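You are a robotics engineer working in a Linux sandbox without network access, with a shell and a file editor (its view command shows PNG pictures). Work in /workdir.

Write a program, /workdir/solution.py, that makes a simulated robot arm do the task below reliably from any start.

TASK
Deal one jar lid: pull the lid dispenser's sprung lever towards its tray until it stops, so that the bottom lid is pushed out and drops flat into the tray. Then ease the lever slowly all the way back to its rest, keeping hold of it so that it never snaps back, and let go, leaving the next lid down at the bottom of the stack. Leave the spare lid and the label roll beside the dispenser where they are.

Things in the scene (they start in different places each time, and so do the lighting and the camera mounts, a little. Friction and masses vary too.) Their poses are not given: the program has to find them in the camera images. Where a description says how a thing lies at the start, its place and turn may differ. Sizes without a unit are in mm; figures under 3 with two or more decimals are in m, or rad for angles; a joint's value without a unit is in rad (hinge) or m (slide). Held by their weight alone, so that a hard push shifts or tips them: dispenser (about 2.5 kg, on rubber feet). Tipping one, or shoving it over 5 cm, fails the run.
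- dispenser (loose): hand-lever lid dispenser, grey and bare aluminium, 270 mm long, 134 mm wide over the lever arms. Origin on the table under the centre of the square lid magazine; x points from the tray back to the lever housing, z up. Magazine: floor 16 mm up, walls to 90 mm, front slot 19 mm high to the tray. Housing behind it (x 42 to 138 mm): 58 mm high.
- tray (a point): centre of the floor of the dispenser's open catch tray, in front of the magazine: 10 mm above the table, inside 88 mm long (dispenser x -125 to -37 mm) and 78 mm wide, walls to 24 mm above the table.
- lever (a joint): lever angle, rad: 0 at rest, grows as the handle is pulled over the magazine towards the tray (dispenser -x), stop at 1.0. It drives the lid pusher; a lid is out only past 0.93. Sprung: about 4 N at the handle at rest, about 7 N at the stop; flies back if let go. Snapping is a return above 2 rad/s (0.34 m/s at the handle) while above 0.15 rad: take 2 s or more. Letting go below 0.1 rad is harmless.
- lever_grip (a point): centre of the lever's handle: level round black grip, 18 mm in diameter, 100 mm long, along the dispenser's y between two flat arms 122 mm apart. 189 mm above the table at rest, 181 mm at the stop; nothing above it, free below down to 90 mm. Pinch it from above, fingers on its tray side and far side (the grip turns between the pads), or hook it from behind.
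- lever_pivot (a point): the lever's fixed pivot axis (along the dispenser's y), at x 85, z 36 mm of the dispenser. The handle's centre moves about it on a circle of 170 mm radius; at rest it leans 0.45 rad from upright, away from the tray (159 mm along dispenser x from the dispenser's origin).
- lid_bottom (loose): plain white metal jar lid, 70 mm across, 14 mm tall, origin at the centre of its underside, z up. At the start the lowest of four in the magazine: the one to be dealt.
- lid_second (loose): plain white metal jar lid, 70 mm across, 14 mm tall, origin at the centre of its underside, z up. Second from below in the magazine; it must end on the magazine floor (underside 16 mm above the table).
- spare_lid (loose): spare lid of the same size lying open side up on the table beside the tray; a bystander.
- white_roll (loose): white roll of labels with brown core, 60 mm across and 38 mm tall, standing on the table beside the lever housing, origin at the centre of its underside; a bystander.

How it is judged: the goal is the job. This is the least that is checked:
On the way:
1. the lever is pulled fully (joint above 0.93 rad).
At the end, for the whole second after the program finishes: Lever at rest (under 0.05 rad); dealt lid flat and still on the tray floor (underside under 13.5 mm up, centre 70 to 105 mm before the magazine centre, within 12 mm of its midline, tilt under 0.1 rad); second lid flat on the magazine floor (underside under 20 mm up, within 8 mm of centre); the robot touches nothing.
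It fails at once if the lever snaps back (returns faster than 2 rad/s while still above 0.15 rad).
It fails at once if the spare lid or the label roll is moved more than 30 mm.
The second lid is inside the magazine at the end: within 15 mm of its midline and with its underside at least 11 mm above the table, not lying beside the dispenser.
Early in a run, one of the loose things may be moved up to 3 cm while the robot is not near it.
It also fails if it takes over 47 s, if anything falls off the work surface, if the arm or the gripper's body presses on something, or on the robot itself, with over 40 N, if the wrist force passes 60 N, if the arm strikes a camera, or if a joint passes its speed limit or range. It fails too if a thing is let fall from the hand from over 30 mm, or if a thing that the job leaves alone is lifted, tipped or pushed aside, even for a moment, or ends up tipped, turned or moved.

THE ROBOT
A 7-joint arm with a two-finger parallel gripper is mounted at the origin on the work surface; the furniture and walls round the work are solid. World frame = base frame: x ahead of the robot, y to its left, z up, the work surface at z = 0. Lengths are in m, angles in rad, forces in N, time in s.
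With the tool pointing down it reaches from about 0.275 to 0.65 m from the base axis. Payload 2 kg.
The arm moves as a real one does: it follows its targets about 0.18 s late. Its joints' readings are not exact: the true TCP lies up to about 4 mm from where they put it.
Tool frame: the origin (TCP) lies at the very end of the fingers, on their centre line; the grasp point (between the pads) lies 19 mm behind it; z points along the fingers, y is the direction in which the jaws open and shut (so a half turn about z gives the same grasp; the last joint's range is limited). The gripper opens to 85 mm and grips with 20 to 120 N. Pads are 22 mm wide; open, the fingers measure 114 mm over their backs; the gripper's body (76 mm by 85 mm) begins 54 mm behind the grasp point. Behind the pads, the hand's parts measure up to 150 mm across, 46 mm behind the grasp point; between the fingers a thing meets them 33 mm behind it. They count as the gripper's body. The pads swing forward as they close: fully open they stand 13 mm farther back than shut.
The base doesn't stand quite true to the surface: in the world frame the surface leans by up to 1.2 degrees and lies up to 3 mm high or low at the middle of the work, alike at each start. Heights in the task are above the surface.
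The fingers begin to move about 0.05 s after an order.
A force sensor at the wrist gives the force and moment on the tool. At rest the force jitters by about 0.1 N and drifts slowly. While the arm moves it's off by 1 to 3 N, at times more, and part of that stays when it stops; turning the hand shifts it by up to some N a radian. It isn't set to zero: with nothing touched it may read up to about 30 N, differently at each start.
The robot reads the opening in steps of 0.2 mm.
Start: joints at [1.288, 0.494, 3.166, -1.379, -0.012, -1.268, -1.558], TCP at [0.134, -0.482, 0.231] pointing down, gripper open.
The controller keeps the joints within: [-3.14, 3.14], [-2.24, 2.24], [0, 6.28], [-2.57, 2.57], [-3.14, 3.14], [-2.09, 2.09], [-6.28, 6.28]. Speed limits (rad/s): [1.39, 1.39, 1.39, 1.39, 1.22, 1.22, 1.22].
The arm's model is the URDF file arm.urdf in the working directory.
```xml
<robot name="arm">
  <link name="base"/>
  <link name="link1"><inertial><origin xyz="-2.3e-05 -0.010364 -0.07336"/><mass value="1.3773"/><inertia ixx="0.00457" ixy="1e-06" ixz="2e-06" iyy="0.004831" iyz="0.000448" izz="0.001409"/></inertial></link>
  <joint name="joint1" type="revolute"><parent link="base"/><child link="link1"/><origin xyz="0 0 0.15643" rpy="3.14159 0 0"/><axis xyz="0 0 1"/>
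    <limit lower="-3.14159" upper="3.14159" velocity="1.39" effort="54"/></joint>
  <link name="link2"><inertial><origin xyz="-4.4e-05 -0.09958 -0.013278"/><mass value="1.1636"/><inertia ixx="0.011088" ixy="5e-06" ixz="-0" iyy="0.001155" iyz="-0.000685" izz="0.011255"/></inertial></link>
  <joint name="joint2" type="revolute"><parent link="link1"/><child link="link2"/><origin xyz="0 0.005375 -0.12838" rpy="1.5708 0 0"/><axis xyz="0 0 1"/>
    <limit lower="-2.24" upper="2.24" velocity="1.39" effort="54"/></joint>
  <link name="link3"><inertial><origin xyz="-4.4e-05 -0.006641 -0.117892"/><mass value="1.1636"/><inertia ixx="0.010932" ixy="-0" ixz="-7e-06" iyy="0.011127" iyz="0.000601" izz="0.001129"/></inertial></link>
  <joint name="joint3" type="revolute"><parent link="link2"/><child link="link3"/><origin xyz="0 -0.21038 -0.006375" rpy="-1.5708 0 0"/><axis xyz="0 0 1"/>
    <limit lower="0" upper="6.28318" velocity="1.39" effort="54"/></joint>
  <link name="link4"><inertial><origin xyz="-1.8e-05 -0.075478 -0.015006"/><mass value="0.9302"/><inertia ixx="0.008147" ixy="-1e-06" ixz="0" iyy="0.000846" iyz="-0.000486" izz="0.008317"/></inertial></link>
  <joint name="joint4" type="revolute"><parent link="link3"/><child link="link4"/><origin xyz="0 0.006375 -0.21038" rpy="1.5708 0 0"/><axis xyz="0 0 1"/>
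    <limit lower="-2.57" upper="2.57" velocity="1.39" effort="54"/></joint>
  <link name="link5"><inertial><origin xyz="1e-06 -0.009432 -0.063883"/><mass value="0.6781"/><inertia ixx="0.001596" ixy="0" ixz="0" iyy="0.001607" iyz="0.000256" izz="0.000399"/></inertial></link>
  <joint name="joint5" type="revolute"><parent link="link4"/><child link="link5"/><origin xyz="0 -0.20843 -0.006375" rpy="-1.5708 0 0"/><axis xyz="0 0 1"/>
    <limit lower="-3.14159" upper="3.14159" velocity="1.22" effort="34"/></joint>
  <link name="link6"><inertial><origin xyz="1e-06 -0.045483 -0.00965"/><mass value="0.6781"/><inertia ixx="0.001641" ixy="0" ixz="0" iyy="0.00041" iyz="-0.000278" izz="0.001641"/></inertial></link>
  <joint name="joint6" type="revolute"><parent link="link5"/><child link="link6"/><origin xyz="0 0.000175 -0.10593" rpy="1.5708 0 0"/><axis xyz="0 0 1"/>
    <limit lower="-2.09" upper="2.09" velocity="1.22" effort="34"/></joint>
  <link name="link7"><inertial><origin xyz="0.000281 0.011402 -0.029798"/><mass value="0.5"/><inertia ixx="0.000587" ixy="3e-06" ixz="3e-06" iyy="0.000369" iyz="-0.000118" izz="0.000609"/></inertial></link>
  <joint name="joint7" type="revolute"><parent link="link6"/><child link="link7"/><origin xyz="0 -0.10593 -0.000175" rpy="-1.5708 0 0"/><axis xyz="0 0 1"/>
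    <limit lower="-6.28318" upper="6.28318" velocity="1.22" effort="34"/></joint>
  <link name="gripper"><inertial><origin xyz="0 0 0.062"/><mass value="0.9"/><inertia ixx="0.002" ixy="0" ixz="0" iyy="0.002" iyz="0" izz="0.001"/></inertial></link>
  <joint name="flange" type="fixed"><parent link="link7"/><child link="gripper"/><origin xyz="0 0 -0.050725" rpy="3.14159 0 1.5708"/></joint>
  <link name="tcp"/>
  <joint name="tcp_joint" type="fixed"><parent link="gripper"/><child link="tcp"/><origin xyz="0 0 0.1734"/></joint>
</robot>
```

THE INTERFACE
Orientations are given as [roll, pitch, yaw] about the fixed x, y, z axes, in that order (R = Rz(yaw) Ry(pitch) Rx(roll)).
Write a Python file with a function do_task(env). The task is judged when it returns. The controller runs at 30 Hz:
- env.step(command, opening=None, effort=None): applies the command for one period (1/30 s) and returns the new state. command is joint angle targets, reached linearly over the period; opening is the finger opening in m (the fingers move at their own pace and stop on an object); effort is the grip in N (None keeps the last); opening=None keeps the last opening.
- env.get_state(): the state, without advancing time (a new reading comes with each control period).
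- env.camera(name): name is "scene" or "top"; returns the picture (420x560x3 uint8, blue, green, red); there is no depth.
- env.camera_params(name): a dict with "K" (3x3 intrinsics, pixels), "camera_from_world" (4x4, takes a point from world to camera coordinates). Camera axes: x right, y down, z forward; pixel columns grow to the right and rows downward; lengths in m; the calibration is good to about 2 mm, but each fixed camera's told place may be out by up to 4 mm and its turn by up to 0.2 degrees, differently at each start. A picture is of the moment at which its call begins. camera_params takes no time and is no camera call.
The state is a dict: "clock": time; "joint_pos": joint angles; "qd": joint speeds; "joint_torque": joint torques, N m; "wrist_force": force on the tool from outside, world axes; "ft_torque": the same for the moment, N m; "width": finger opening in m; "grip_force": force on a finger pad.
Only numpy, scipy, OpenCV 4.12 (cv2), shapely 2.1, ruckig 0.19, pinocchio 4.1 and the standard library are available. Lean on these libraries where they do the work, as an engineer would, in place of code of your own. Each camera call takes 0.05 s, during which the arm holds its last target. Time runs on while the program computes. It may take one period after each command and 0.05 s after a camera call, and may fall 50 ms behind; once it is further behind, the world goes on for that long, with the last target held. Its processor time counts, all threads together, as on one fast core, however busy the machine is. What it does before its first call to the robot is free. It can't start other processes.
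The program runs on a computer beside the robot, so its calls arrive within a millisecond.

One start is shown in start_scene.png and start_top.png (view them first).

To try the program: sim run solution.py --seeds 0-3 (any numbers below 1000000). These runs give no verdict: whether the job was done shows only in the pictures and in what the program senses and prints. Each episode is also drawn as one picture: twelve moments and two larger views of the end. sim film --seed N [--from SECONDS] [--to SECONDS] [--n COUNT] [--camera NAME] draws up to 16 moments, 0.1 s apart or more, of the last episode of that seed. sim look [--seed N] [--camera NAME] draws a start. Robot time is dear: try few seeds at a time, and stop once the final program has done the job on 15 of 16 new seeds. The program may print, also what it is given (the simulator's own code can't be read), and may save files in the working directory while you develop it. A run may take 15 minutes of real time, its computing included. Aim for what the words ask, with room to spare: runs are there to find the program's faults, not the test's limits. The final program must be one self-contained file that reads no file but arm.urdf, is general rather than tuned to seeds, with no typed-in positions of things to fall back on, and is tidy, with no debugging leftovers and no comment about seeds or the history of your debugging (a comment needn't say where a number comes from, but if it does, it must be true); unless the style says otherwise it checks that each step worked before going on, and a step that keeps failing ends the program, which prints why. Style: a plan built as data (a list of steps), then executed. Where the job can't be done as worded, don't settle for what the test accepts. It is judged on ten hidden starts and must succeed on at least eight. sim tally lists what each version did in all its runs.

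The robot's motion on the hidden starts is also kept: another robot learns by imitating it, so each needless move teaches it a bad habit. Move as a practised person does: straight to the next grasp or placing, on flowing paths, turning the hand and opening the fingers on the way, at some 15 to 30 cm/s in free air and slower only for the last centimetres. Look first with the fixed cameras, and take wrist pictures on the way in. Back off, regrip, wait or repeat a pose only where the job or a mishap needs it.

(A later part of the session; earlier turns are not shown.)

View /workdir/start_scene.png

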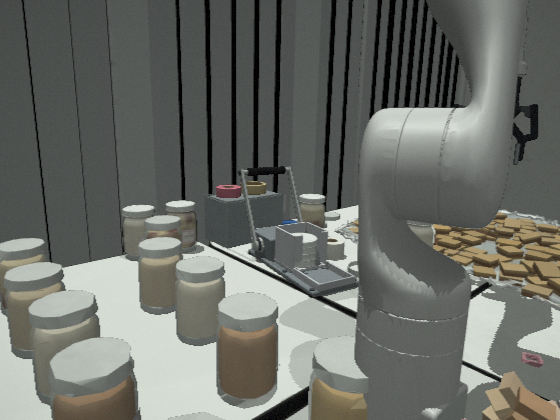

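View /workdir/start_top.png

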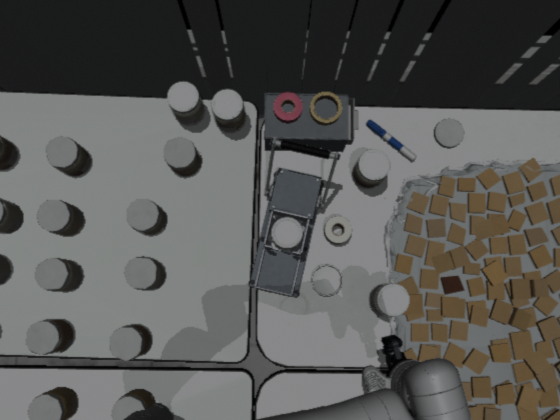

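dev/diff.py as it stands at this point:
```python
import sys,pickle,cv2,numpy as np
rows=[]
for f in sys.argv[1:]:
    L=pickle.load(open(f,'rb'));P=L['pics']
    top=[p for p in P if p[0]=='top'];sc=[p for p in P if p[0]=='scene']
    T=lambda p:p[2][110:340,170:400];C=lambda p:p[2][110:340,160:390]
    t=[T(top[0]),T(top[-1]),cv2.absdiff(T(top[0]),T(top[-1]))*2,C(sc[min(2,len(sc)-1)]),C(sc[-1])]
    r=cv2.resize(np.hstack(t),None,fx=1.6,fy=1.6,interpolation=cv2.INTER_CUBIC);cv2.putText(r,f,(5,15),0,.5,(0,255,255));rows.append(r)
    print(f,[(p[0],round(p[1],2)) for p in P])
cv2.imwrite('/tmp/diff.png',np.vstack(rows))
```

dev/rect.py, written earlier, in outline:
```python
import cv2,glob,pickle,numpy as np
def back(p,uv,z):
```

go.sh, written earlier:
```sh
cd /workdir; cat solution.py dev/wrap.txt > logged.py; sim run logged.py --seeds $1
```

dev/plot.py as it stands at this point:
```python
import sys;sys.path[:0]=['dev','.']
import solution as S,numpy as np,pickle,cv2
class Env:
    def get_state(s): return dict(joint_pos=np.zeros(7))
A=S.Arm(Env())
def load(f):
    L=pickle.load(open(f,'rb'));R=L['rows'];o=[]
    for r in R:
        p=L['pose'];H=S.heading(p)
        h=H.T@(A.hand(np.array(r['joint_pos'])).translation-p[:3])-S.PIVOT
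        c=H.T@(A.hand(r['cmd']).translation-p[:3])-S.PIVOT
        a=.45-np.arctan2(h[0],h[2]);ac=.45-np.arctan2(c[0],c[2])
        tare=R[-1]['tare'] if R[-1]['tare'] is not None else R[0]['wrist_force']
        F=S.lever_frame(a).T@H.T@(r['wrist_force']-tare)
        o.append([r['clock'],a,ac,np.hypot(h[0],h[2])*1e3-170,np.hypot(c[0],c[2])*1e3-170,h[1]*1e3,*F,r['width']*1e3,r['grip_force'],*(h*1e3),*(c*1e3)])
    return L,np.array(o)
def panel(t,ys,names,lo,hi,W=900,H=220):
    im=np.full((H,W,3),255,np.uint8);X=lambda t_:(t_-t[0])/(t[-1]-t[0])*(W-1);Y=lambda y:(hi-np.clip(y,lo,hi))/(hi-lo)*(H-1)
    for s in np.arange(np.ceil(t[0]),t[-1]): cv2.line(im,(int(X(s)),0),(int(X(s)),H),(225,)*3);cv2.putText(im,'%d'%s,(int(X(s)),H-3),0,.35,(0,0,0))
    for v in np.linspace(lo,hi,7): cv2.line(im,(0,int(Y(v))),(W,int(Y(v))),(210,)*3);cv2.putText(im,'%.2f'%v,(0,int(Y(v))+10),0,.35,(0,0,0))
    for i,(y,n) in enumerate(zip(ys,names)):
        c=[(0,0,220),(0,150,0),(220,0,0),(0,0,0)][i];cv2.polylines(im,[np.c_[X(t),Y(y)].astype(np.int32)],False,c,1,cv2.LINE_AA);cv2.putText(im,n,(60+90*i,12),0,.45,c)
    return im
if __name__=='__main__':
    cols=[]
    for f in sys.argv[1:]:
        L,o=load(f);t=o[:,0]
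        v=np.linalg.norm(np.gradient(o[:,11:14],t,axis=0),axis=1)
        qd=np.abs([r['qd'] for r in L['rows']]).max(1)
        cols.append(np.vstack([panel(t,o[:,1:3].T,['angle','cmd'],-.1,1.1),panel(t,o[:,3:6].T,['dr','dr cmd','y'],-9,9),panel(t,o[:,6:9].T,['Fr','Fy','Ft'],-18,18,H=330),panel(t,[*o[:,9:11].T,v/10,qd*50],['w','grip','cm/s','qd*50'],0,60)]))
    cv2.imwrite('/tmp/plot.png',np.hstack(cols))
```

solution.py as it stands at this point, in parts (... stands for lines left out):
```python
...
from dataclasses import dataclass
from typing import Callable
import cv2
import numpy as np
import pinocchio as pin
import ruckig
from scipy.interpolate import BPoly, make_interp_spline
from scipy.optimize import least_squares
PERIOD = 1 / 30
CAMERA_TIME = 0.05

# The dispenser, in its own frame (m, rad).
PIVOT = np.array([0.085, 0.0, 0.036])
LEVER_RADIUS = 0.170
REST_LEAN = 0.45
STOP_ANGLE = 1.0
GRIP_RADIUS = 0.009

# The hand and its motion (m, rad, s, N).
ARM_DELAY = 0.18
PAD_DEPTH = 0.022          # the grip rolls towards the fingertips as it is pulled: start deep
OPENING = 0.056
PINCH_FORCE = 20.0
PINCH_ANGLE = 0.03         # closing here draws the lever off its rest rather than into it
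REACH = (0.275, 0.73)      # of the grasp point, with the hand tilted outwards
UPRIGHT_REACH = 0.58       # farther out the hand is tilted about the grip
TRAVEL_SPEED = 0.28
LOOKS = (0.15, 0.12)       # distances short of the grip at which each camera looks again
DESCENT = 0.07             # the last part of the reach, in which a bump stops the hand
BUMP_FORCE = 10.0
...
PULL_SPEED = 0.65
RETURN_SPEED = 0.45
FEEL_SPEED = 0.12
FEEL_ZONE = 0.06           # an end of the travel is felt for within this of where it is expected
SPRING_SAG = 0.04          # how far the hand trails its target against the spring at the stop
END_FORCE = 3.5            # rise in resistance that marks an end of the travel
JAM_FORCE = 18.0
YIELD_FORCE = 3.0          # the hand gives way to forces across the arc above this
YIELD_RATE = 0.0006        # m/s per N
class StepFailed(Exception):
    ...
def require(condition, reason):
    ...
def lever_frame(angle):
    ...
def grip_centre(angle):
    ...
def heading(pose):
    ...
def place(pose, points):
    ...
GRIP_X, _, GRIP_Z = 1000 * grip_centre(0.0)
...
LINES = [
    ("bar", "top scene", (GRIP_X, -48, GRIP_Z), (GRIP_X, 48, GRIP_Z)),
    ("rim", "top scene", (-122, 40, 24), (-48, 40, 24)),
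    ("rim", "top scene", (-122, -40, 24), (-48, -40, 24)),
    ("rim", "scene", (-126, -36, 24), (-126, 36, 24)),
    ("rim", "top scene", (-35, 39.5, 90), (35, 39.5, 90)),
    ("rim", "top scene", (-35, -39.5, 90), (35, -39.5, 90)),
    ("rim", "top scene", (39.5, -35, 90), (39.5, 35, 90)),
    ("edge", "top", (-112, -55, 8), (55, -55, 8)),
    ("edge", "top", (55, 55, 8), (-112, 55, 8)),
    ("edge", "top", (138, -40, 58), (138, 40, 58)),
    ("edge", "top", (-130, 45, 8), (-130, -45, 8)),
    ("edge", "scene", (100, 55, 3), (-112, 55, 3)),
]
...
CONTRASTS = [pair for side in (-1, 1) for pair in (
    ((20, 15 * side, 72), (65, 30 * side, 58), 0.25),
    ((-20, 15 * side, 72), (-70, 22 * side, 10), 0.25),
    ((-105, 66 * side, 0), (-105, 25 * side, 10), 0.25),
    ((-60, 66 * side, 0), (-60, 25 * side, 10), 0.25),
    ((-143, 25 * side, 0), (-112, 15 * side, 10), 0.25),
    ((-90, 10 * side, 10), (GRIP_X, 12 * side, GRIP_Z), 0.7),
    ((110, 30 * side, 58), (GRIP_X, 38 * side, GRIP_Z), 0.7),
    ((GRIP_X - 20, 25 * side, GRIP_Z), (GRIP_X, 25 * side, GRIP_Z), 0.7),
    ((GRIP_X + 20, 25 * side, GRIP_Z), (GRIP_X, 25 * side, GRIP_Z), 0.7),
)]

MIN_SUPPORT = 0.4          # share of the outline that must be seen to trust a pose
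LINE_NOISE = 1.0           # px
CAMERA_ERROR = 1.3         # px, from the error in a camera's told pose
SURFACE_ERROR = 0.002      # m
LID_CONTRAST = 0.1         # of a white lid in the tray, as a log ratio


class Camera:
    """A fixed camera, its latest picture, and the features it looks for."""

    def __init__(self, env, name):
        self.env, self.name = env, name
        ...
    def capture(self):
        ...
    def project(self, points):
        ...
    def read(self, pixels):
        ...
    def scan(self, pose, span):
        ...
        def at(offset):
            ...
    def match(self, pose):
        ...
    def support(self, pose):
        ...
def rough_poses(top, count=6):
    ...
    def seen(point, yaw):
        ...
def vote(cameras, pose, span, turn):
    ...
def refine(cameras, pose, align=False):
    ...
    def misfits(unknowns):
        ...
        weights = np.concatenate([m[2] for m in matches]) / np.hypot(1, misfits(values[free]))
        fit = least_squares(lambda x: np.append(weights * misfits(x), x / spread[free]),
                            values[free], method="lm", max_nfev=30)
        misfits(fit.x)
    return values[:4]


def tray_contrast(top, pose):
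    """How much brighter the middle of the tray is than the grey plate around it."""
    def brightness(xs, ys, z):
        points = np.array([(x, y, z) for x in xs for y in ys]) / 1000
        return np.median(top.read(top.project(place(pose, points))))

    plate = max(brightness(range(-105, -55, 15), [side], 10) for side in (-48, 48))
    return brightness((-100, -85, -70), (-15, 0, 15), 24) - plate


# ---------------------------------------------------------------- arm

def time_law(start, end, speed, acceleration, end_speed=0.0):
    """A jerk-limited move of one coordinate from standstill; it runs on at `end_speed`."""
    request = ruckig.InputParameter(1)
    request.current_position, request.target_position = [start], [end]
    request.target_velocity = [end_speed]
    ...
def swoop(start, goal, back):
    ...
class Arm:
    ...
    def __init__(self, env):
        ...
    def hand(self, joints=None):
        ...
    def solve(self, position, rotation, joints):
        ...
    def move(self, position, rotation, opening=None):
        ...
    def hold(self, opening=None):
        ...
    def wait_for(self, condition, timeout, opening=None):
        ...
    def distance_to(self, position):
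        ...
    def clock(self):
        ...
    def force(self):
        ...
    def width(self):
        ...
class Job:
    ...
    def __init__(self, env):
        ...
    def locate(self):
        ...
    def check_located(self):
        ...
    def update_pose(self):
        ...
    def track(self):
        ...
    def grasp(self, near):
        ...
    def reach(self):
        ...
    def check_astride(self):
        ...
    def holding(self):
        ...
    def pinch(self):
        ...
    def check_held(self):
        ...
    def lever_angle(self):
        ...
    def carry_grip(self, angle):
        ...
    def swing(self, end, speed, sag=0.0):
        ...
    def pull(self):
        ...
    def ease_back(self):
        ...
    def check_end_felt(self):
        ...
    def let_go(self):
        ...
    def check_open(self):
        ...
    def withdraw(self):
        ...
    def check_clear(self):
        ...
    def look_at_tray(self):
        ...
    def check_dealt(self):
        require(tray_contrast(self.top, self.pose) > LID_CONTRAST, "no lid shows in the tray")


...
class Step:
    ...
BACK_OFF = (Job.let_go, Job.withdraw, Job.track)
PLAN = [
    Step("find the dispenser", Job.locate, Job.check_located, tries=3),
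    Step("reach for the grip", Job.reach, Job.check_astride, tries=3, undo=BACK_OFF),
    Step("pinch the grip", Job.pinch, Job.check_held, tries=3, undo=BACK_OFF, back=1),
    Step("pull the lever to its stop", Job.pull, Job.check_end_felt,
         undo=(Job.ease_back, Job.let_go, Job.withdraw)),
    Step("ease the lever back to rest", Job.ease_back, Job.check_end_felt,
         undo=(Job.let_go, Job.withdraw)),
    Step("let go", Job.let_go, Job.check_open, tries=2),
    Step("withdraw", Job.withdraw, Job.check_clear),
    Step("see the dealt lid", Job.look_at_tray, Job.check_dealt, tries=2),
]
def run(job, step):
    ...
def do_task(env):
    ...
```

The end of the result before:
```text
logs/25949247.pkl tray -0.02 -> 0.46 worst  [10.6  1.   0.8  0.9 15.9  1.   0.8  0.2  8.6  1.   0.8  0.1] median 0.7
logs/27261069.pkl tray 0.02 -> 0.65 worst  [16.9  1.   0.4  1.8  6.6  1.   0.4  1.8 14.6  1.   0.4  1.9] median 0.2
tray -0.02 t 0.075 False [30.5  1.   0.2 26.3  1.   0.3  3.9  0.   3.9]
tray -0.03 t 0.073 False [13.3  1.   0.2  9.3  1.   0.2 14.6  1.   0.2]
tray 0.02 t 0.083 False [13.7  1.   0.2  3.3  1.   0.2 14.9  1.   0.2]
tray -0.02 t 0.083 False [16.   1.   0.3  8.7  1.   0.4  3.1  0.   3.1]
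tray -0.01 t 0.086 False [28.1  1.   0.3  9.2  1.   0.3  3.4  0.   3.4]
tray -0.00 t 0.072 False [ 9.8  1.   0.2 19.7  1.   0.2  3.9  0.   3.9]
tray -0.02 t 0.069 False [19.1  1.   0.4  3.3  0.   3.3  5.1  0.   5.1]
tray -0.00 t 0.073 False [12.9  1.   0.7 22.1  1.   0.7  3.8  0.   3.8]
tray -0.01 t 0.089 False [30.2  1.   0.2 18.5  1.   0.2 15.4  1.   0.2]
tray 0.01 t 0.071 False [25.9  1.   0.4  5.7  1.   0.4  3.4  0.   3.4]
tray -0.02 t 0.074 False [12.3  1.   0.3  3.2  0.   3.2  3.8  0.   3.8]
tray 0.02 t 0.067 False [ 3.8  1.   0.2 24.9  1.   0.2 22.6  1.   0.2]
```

```bash
cd /workdir; rm logs/*; bash dev/go.sh 3-8 | tee /tmp/out.txt; F=$(grep -o 'logs/[0-9]*.pkl' /tmp/out.txt); python dev/diff.py $F; python dev/plot.py $(echo $F | cut -d' ' -f1,2)
```

View /tmp/diff.png

View /tmp/plot.png

```text
seed 3: ran (12.39 s, 0.11 s of it while the program computed)
  peaks (forces smoothed over 0.04 s; joint_speed as a share of its limit): {'wrist_N': 13.89, 'joint_speed': 0.42}
  printed:
    Lid dealt; lever back at rest.
    logs/26569265.pkl [('find', 0.21), ('reach', 3.38), ('pinch', 3.71), ('pull', 6.47), ('ease', 9.81), ('let', 9.97), ('withdraw', 10.94), ('see', 10.99)] pose [ 0.4187 -0.2542  0.0012  0.4214] -> [ 0.4187 -0.2542  0.0012  0.4214]
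seed 4: ran (12.48 s, 0.12 s of it while the program computed)
  peaks (forces smoothed over 0.04 s; joint_speed as a share of its limit): {'wrist_N': 14.51, 'joint_speed': 0.59}
  printed:
    Could not see the dealt lid: no lid shows in the tray.
    Could not see the dealt lid: no lid shows in the tray.
    Giving up.
    logs/26900590.pkl [('find', 0.22), ('reach', 3.35), ('pinch', 3.68), ('pull', 6.32), ('ease', 9.85), ('let', 10.02), ('withdraw', 10.98), ('see', 11.03), ('see', 11.08)] pose [ 0.4469 -0.2441  0.0017 -0.1588] -> [ 0.4469 -0.2441  0.0017 -0.1588]
seed 5: ran (12.49 s, 0.11 s of it while the program computed)
  peaks (forces smoothed over 0.04 s; joint_speed as a share of its limit): {'wrist_N': 15.14, 'joint_speed': 0.52}
  printed:
    Lid dealt; lever back at rest.
    logs/26788948.pkl [('find', 0.21), ('reach', 3.44), ('pinch', 3.77), ('pull', 6.54), ('ease', 9.91), ('let', 10.07), ('withdraw', 11.04), ('see', 11.09)] pose [ 0.4419 -0.2086  0.0015  0.077 ] -> [ 0.4419 -0.2086  0.0015  0.077 ]
seed 6: ran (12.37 s, 0.12 s of it while the program computed)
  peaks (forces smoothed over 0.04 s; joint_speed as a share of its limit): {'wrist_N': 15.01, 'joint_speed': 0.49}
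  printed:
    Lid dealt; lever back at rest.
    logs/29210843.pkl [('find', 0.22), ('reach', 3.25), ('pinch', 3.58), ('pull', 6.45), ('ease', 9.78), ('let', 9.95), ('withdraw', 10.92), ('see', 10.97)] pose [ 0.4012 -0.2771  0.0014  0.1728] -> [ 0.4012 -0.2771  0.0014  0.1728]
seed 7: ran (12.16 s, 0.11 s of it while the program computed)
  peaks (forces smoothed over 0.04 s; joint_speed as a share of its limit): {'wrist_N': 14.55, 'joint_speed': 0.56}
  printed:
    Lid dealt; lever back at rest.
    logs/29141927.pkl [('find', 0.21), ('reach', 3.21), ('pinch', 3.54), ('pull', 6.24), ('ease', 9.57), ('let', 9.74), ('withdraw', 10.71), ('see', 10.76)] pose [ 0.3971 -0.2552 -0.      0.0098] -> [ 0.3971 -0.2552 -0.      0.0098]
seed 8: ran (12.57 s, 0.12 s of it while the program computed)
  peaks (forces smoothed over 0.04 s; joint_speed as a share of its limit): {'wrist_N': 15.73, 'joint_speed': 0.43}
  printed:
    Lid dealt; lever back at rest.
    logs/27082112.pkl [('find', 0.22), ('reach', 3.52), ('pinch', 3.85), ('pull', 6.65), ('ease', 9.98), ('let', 10.15), ('withdraw', 11.12), ('see', 11.17)] pose [ 0.4055 -0.1848  0.0022  0.6557] -> [ 0.4055 -0.1848  0.0022  0.6557]
seed 3 drawn, picture: /workdir/pics/film_20_3.png
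seed 4 drawn, picture: /workdir/pics/film_20_4.png
seed 5 drawn, picture: /workdir/pics/film_20_5.png
seed 6 drawn, picture: /workdir/pics/film_20_6.png
seed 7 drawn, picture: /workdir/pics/film_20_7.png
seed 8 drawn, picture: /workdir/pics/film_20_8.png
6 run
logs/26569265.pkl [('top', 0.0), ('scene', 0.05), ('scene', 2.31), ('top', 2.42), ('top', 3.27), ('scene', 3.33), ('top', 10.94), ('top', 10.99), ('scene', 11.04)]
logs/26900590.pkl [('top', 0.0), ('scene', 0.05), ('scene', 2.28), ('top', 2.4), ('top', 3.25), ('scene', 3.3), ('top', 10.98), ('top', 11.03), ('top', 11.08), ('scene', 11.13)]
logs/26788948.pkl [('top', 0.0), ('scene', 0.05), ('scene', 2.41), ('top', 2.52), ('top', 3.34), ('scene', 3.39), ('top', 11.04), ('top', 11.09), ('scene', 11.14)]
logs/29210843.pkl [('top', 0.0), ('scene', 0.05), ('scene', 2.18), ('top', 2.3), ('top', 3.15), ('scene', 3.2), ('top', 10.92), ('top', 10.97), ('scene', 11.02)]
logs/29141927.pkl [('top', 0.0), ('scene', 0.05), ('scene', 2.17), ('top', 2.29), ('top', 3.11), ('scene', 3.16), ('top', 10.71), ('top', 10.76), ('scene', 10.81)]
logs/27082112.pkl [('top', 0.0), ('scene', 0.05), ('scene', 2.48), ('top', 2.6), ('top', 3.42), ('scene', 3.47), ('top', 11.12), ('top', 11.17), ('scene', 11.22)]
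Traceback (most recent call last):
  File "/workdir/dev/plot.py", line 5, in <module>
    A=S.Arm(Env())
  File "/workdir/solution.py", line 310, in __init__
    self.commanded_at = self.clock
                        ^^^^^^^^^^
  File "/workdir/solution.py", line 354, in clock
    return self.env.get_state()["clock"]
           ~~~~~~~~~~~~~~~~~~~~^^^^^^^^^
KeyError: 'clock'
```

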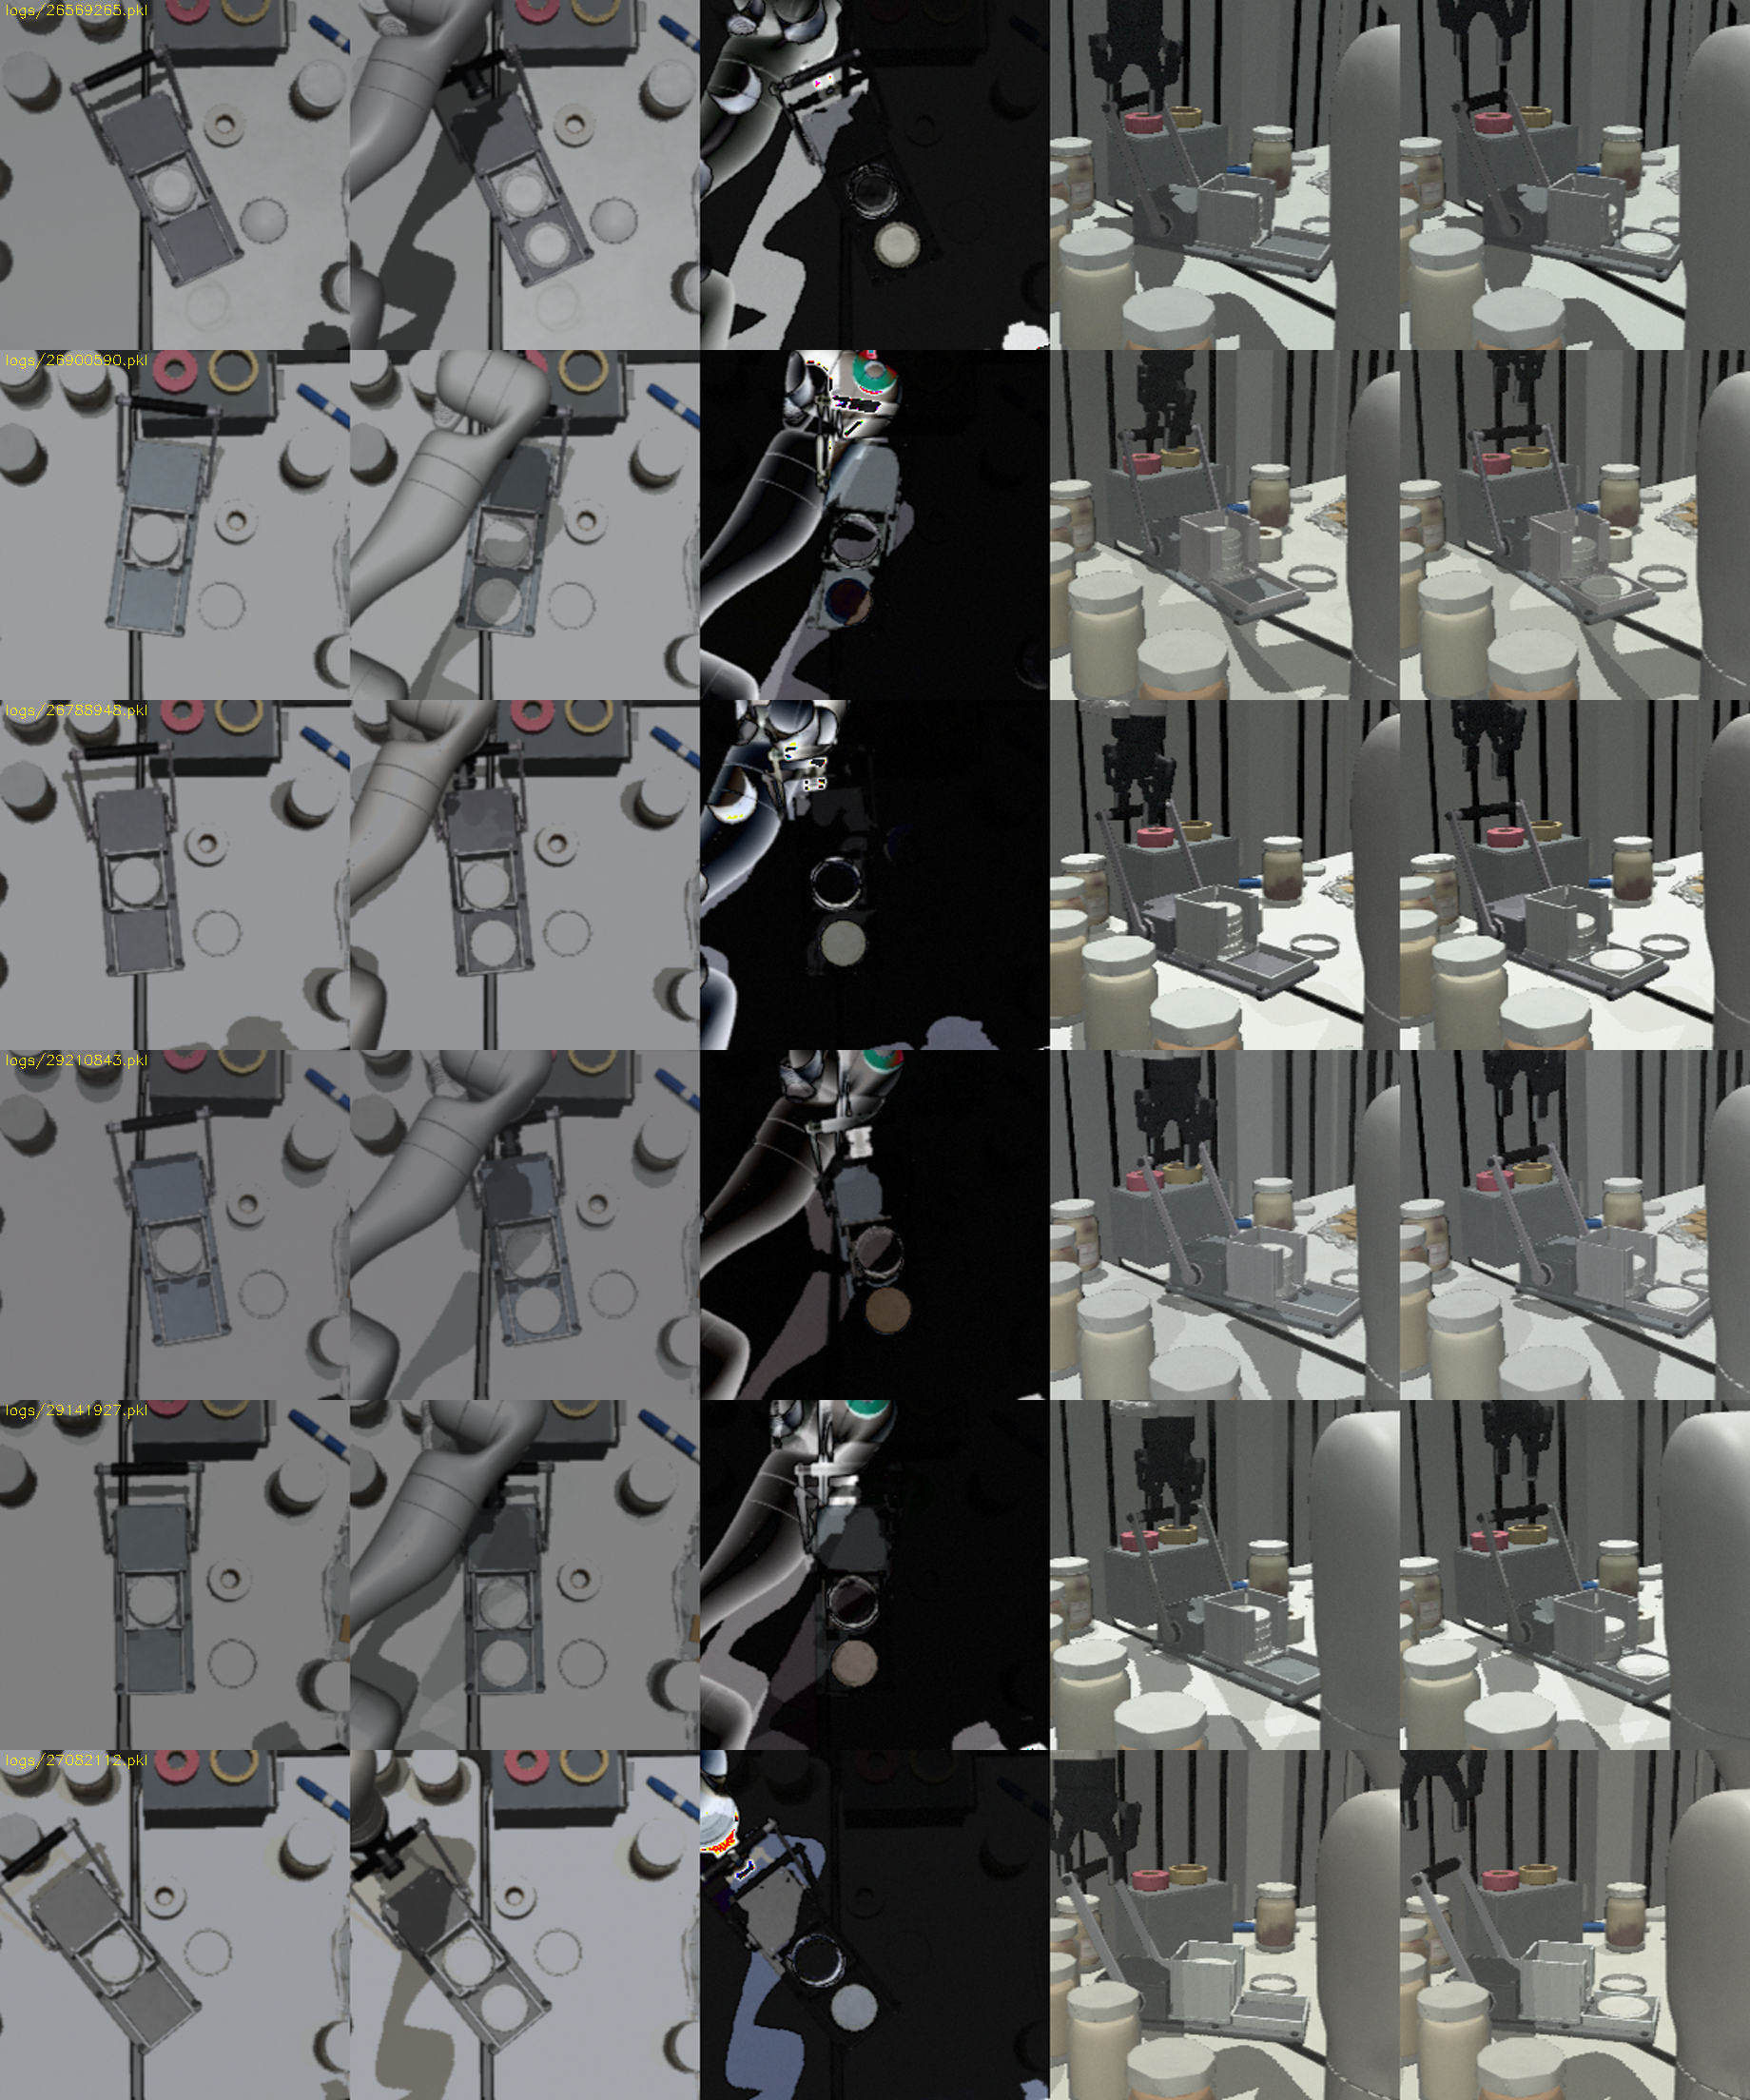

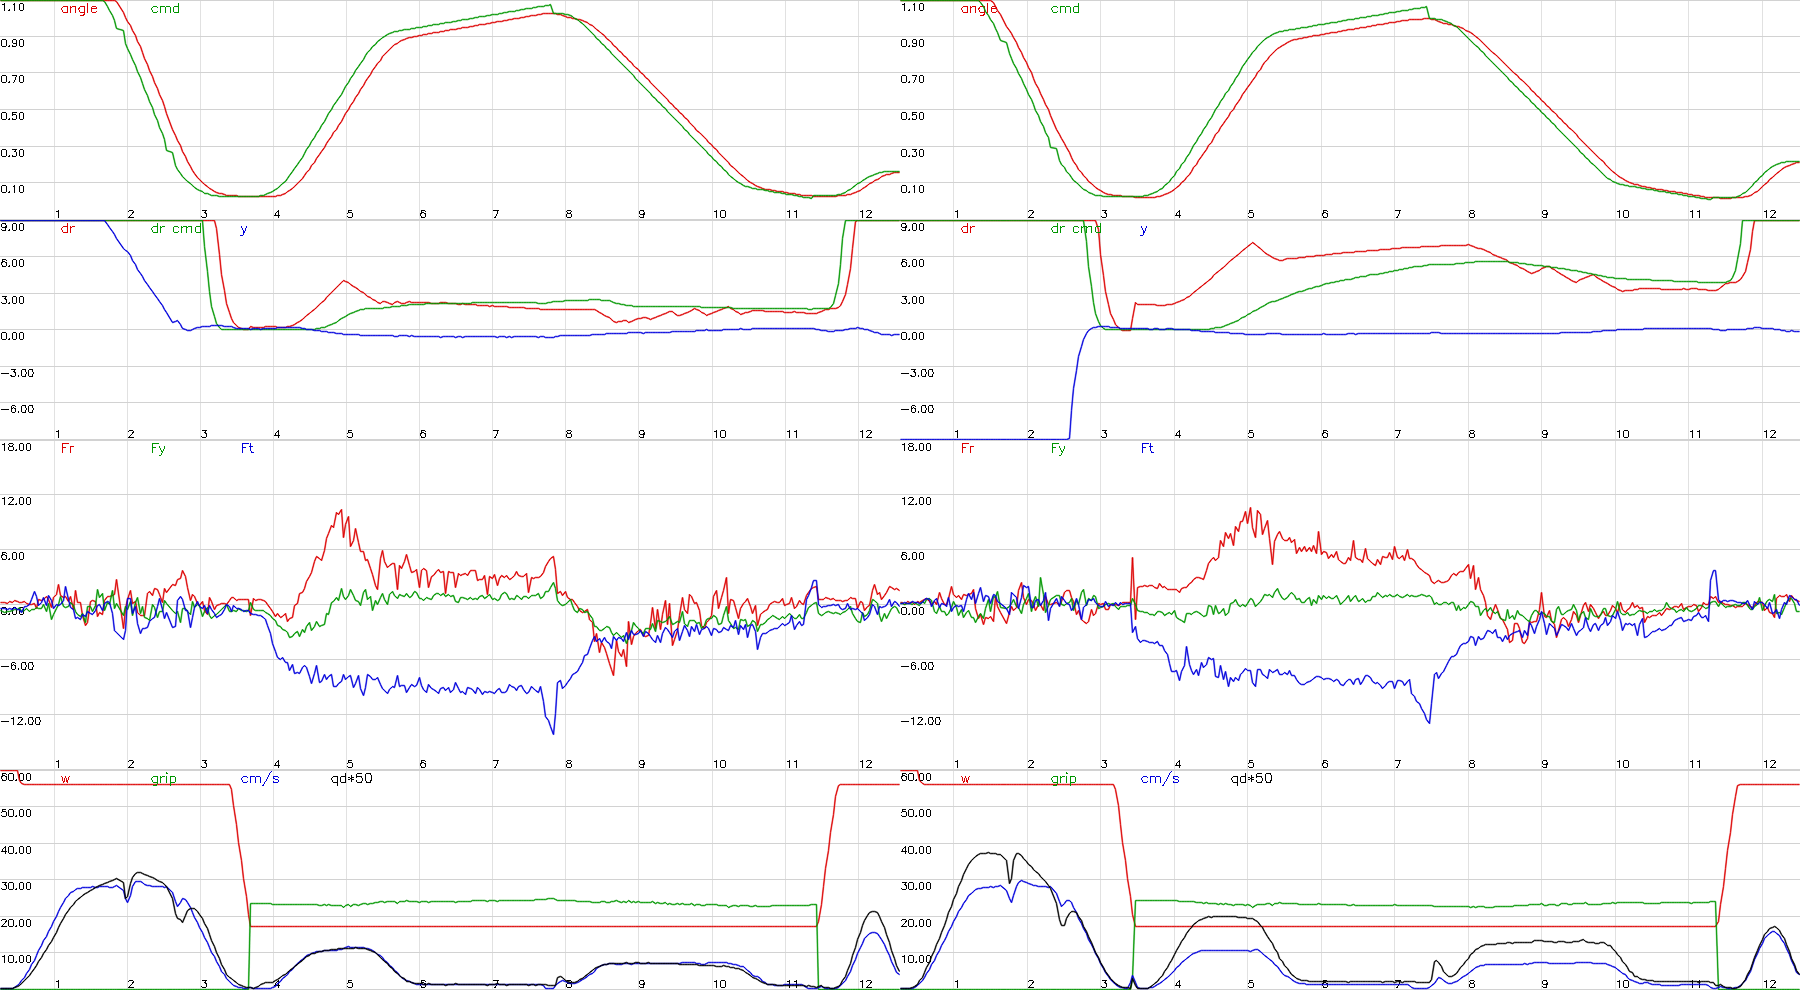

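```bash
cd /workdir; sed -i 's/return dict(joint_pos=np.zeros(7))/return dict(joint_pos=np.zeros(7),clock=0)/' dev/plot.py
python - <<'E'
s=open('solution.py').read()
a=s.index('def tray_contrast');b=s.index('# ---------------------------------------------------------------- arm')
s=s[:a]+'''def find_dealt_lid(top, pose):
    """The best lid-sized bright disc in the tray: its centre, and the share of its edge seen."""
    centres = np.stack(np.meshgrid(np.arange(-0.1, -0.069, 0.001), np.arange(-0.008, 0.009, 0.001),
                                   DEALT_LID_TOP), axis=-1).reshape(-1, 1, 3)
    angles = np.linspace(0, 2 * np.pi, 48, endpoint=False)
    spokes = np.stack([np.cos(angles), np.sin(angles), 0 * angles], axis=1)
    inside, outside = (top.read(top.project(place(pose, centres + (LID_RADIUS + gap) * spokes)))
                       for gap in (-0.002, 0.002))
    shares = np.tanh((inside - outside) / 0.1).mean(axis=1)
    return centres[shares.argmax(), 0], shares.max()


'''+s[b:]
s=s.replace('''LID_CONTRAST = 0.1         # of a white lid in the tray, as a log ratio
''','')
s=s.replace('''GRIP_RADIUS = 0.009
''','''GRIP_RADIUS = 0.009
LID_RADIUS = 0.035
DEALT_LID_TOP = 0.024
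''')
s=s.replace('''        require(tray_contrast(self.top, self.pose) > LID_CONTRAST, "no lid shows in the tray")''','''        _, share = find_dealt_lid(self.top, self.pose)
        require(share > MIN_SUPPORT, "no lid shows in the tray")''')
open('solution.py','w').write(s)
E
cat > dev/stats.py <<'E'
import sys;sys.path[:0]=['dev','.']
from plot import *
np.set_printoptions(precision=1,suppress=True,linewidth=170)
class E2:
    def get_state(s): return dict(joint_pos=np.zeros(7),clock=0)
    def camera(s,n): return s.im[n]
    def camera_params(s,n): return s.L['params'][n]
tiles=[]
for f in sys.argv[1:]:
    L,o=load(f);e=E2();e.L=L;j=S.Job(e);P=L['pics'];t=o[:,0]
    j.top.shift=L['shift']['top'];j.scene.shift=L['shift']['scene']
    e.im={n:[p for p in P if p[0]==n][0][2] for n in ('top','scene')};j.top.capture();c0=S.find_dealt_lid(j.top,L['rows'][0]['pose'])[1]
    e.im={n:[p for p in P if p[0]==n][-1][2] for n in ('top','scene')};j.top.capture();j.scene.capture()
    c,sh=S.find_dealt_lid(j.top,L['pose']);p=S.refine(j.cameras,L['pose'])
    M={n.split()[0]:tt for n,tt,r in L['marks']};at=lambda tt:o[np.abs(t-tt).argmin()]
    ret=(t>M['pull'])&(t<=M['ease']);pl=(t>M['pinch'])&(t<=M['pull'])
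    print(f[5:13],'lid %.0f %.0f edge %.2f (empty %.2f)'%(c[0]*1e3,c[1]*1e3,sh,c0),'shift',((p-L['pose'])*1e3)[[0,1,3]],'stop %.3f rest %.3f'%(at(M['pull'])[1],at(M['ease'])[1]),'Fpinch',at(M['pinch']+.07)[6:9],'Ft %.1f/%.1f Fr %.1f/%.1f dr %.1f'%(o[:,8].min(),o[ret,8].max(),o[:,6].min(),o[:,6].max(),o[pl|ret,3].max()),'ret %.2fs %.2frad/s'%(M['ease']-M['pull'],-np.gradient(o[ret,1],t[ret]).min()))
    cam=j.scene;c0=cam.project(S.place(p,np.array([-.04,0,.045]))).astype(int)-(48,36)
    im=cv2.resize(e.im['scene'][c0[1]:c0[1]+72,c0[0]:c0[0]+96],None,fx=5,fy=5,interpolation=cv2.INTER_CUBIC)
    a=np.linspace(0,6.283,24)
    for cc in ([0,0,.058],c):
        for u in cam.project(S.place(p,cc+.035*np.c_[np.cos(a),np.sin(a),0*a])): cv2.circle(im,tuple(((u-c0+.5)*5).astype(int)),1,(0,0,255),-1)
    tiles.append(im)
while len(tiles)%4: tiles.append(0*tiles[0])
cv2.imwrite('/tmp/lids.png',np.vstack([np.hstack(tiles[i:i+4]) for i in range(0,len(tiles),4)]))
E
F=$(grep -o 'logs/[0-9]*.pkl' /tmp/out.txt); python dev/stats.py $F; python dev/plot.py $(echo $F | cut -d' ' -f2,6)
python - <<'E'
import sys;sys.path[:0]=['dev','.']
from rect import *
for d in D[:4]:
    pts=[]
    for n in ('top','scene'):
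        im=d[n].astype(int);m=((im[...,2]-im[...,1]>40)&(im[...,0]>im[...,1]-3)).astype('u1');m[260:]=0
        k,l,st,c=cv2.connectedComponentsWithStats(m);i=1+st[1:,4].argmax();x,y,w,h=st[i,:4]
        pts.append(np.array([x+w/2-.5,y+(h/2-.5 if n=='top' else 2)]))
    X=cv2.triangulatePoints(*[d[n+'_p']['K']@d[n+'_p']['camera_from_world'][:3] for n in ('top','scene')],*pts);print('pink tape top',(X[:3]/X[3]).ravel().round(3))
E
```

View /tmp/plot.png

View /tmp/lids.png

```text
26569265 lid -85 0 edge 0.94 (empty 0.13) shift [0.  0.1 0.6] stop 1.007 rest 0.010 Fpinch [ 2.2 -1.5 -3.9] Ft -13.5/7.3 Fr -5.9/12.0 dr 5.7 ret 3.33s 0.45rad/s
26900590 lid -85 1 edge 0.93 (empty 0.22) shift [-0.4  0.1  0.6] stop 0.969 rest -0.016 Fpinch [ 6.2 -1.  -4. ] Ft -14.4/10.4 Fr -2.6/12.7 dr 9.1 ret 3.53s 0.43rad/s
26788948 lid -85 -1 edge 0.98 (empty 0.27) shift [-0.2 -0.   0.1] stop 0.993 rest 0.004 Fpinch [ 2.9 -1.4 -4.4] Ft -15.3/8.7 Fr -4.4/12.5 dr 7.4 ret 3.37s 0.45rad/s
29210843 lid -84 0 edge 0.92 (empty 0.34) shift [-0.3  0.2  3.6] stop 1.012 rest 0.014 Fpinch [ 0.8 -2.1 -4. ] Ft -14.3/7.6 Fr -4.9/10.0 dr 5.9 ret 3.33s 0.45rad/s
29141927 lid -85 1 edge 0.96 (empty 0.21) shift [-0.3  0.1 -0.3] stop 0.990 rest 0.003 Fpinch [ 3.3 -0.2 -3.5] Ft -14.0/8.0 Fr -5.4/12.5 dr 6.9 ret 3.33s 0.45rad/s
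27082112 lid -85 0 edge 0.97 (empty 0.24) shift [-0.1  0.   0.2] stop 1.015 rest 0.015 Fpinch [ 0.8 -1.3 -4.7] Ft -14.4/6.6 Fr -7.7/12.8 dr 5.0 ret 3.33s 0.46rad/s
pink tape top [ 0.675 -0.282  0.142]
pink tape top [ 0.677 -0.283  0.14 ]
pink tape top [ 0.671 -0.277  0.139]
pink tape top [ 0.68  -0.28   0.136]
```

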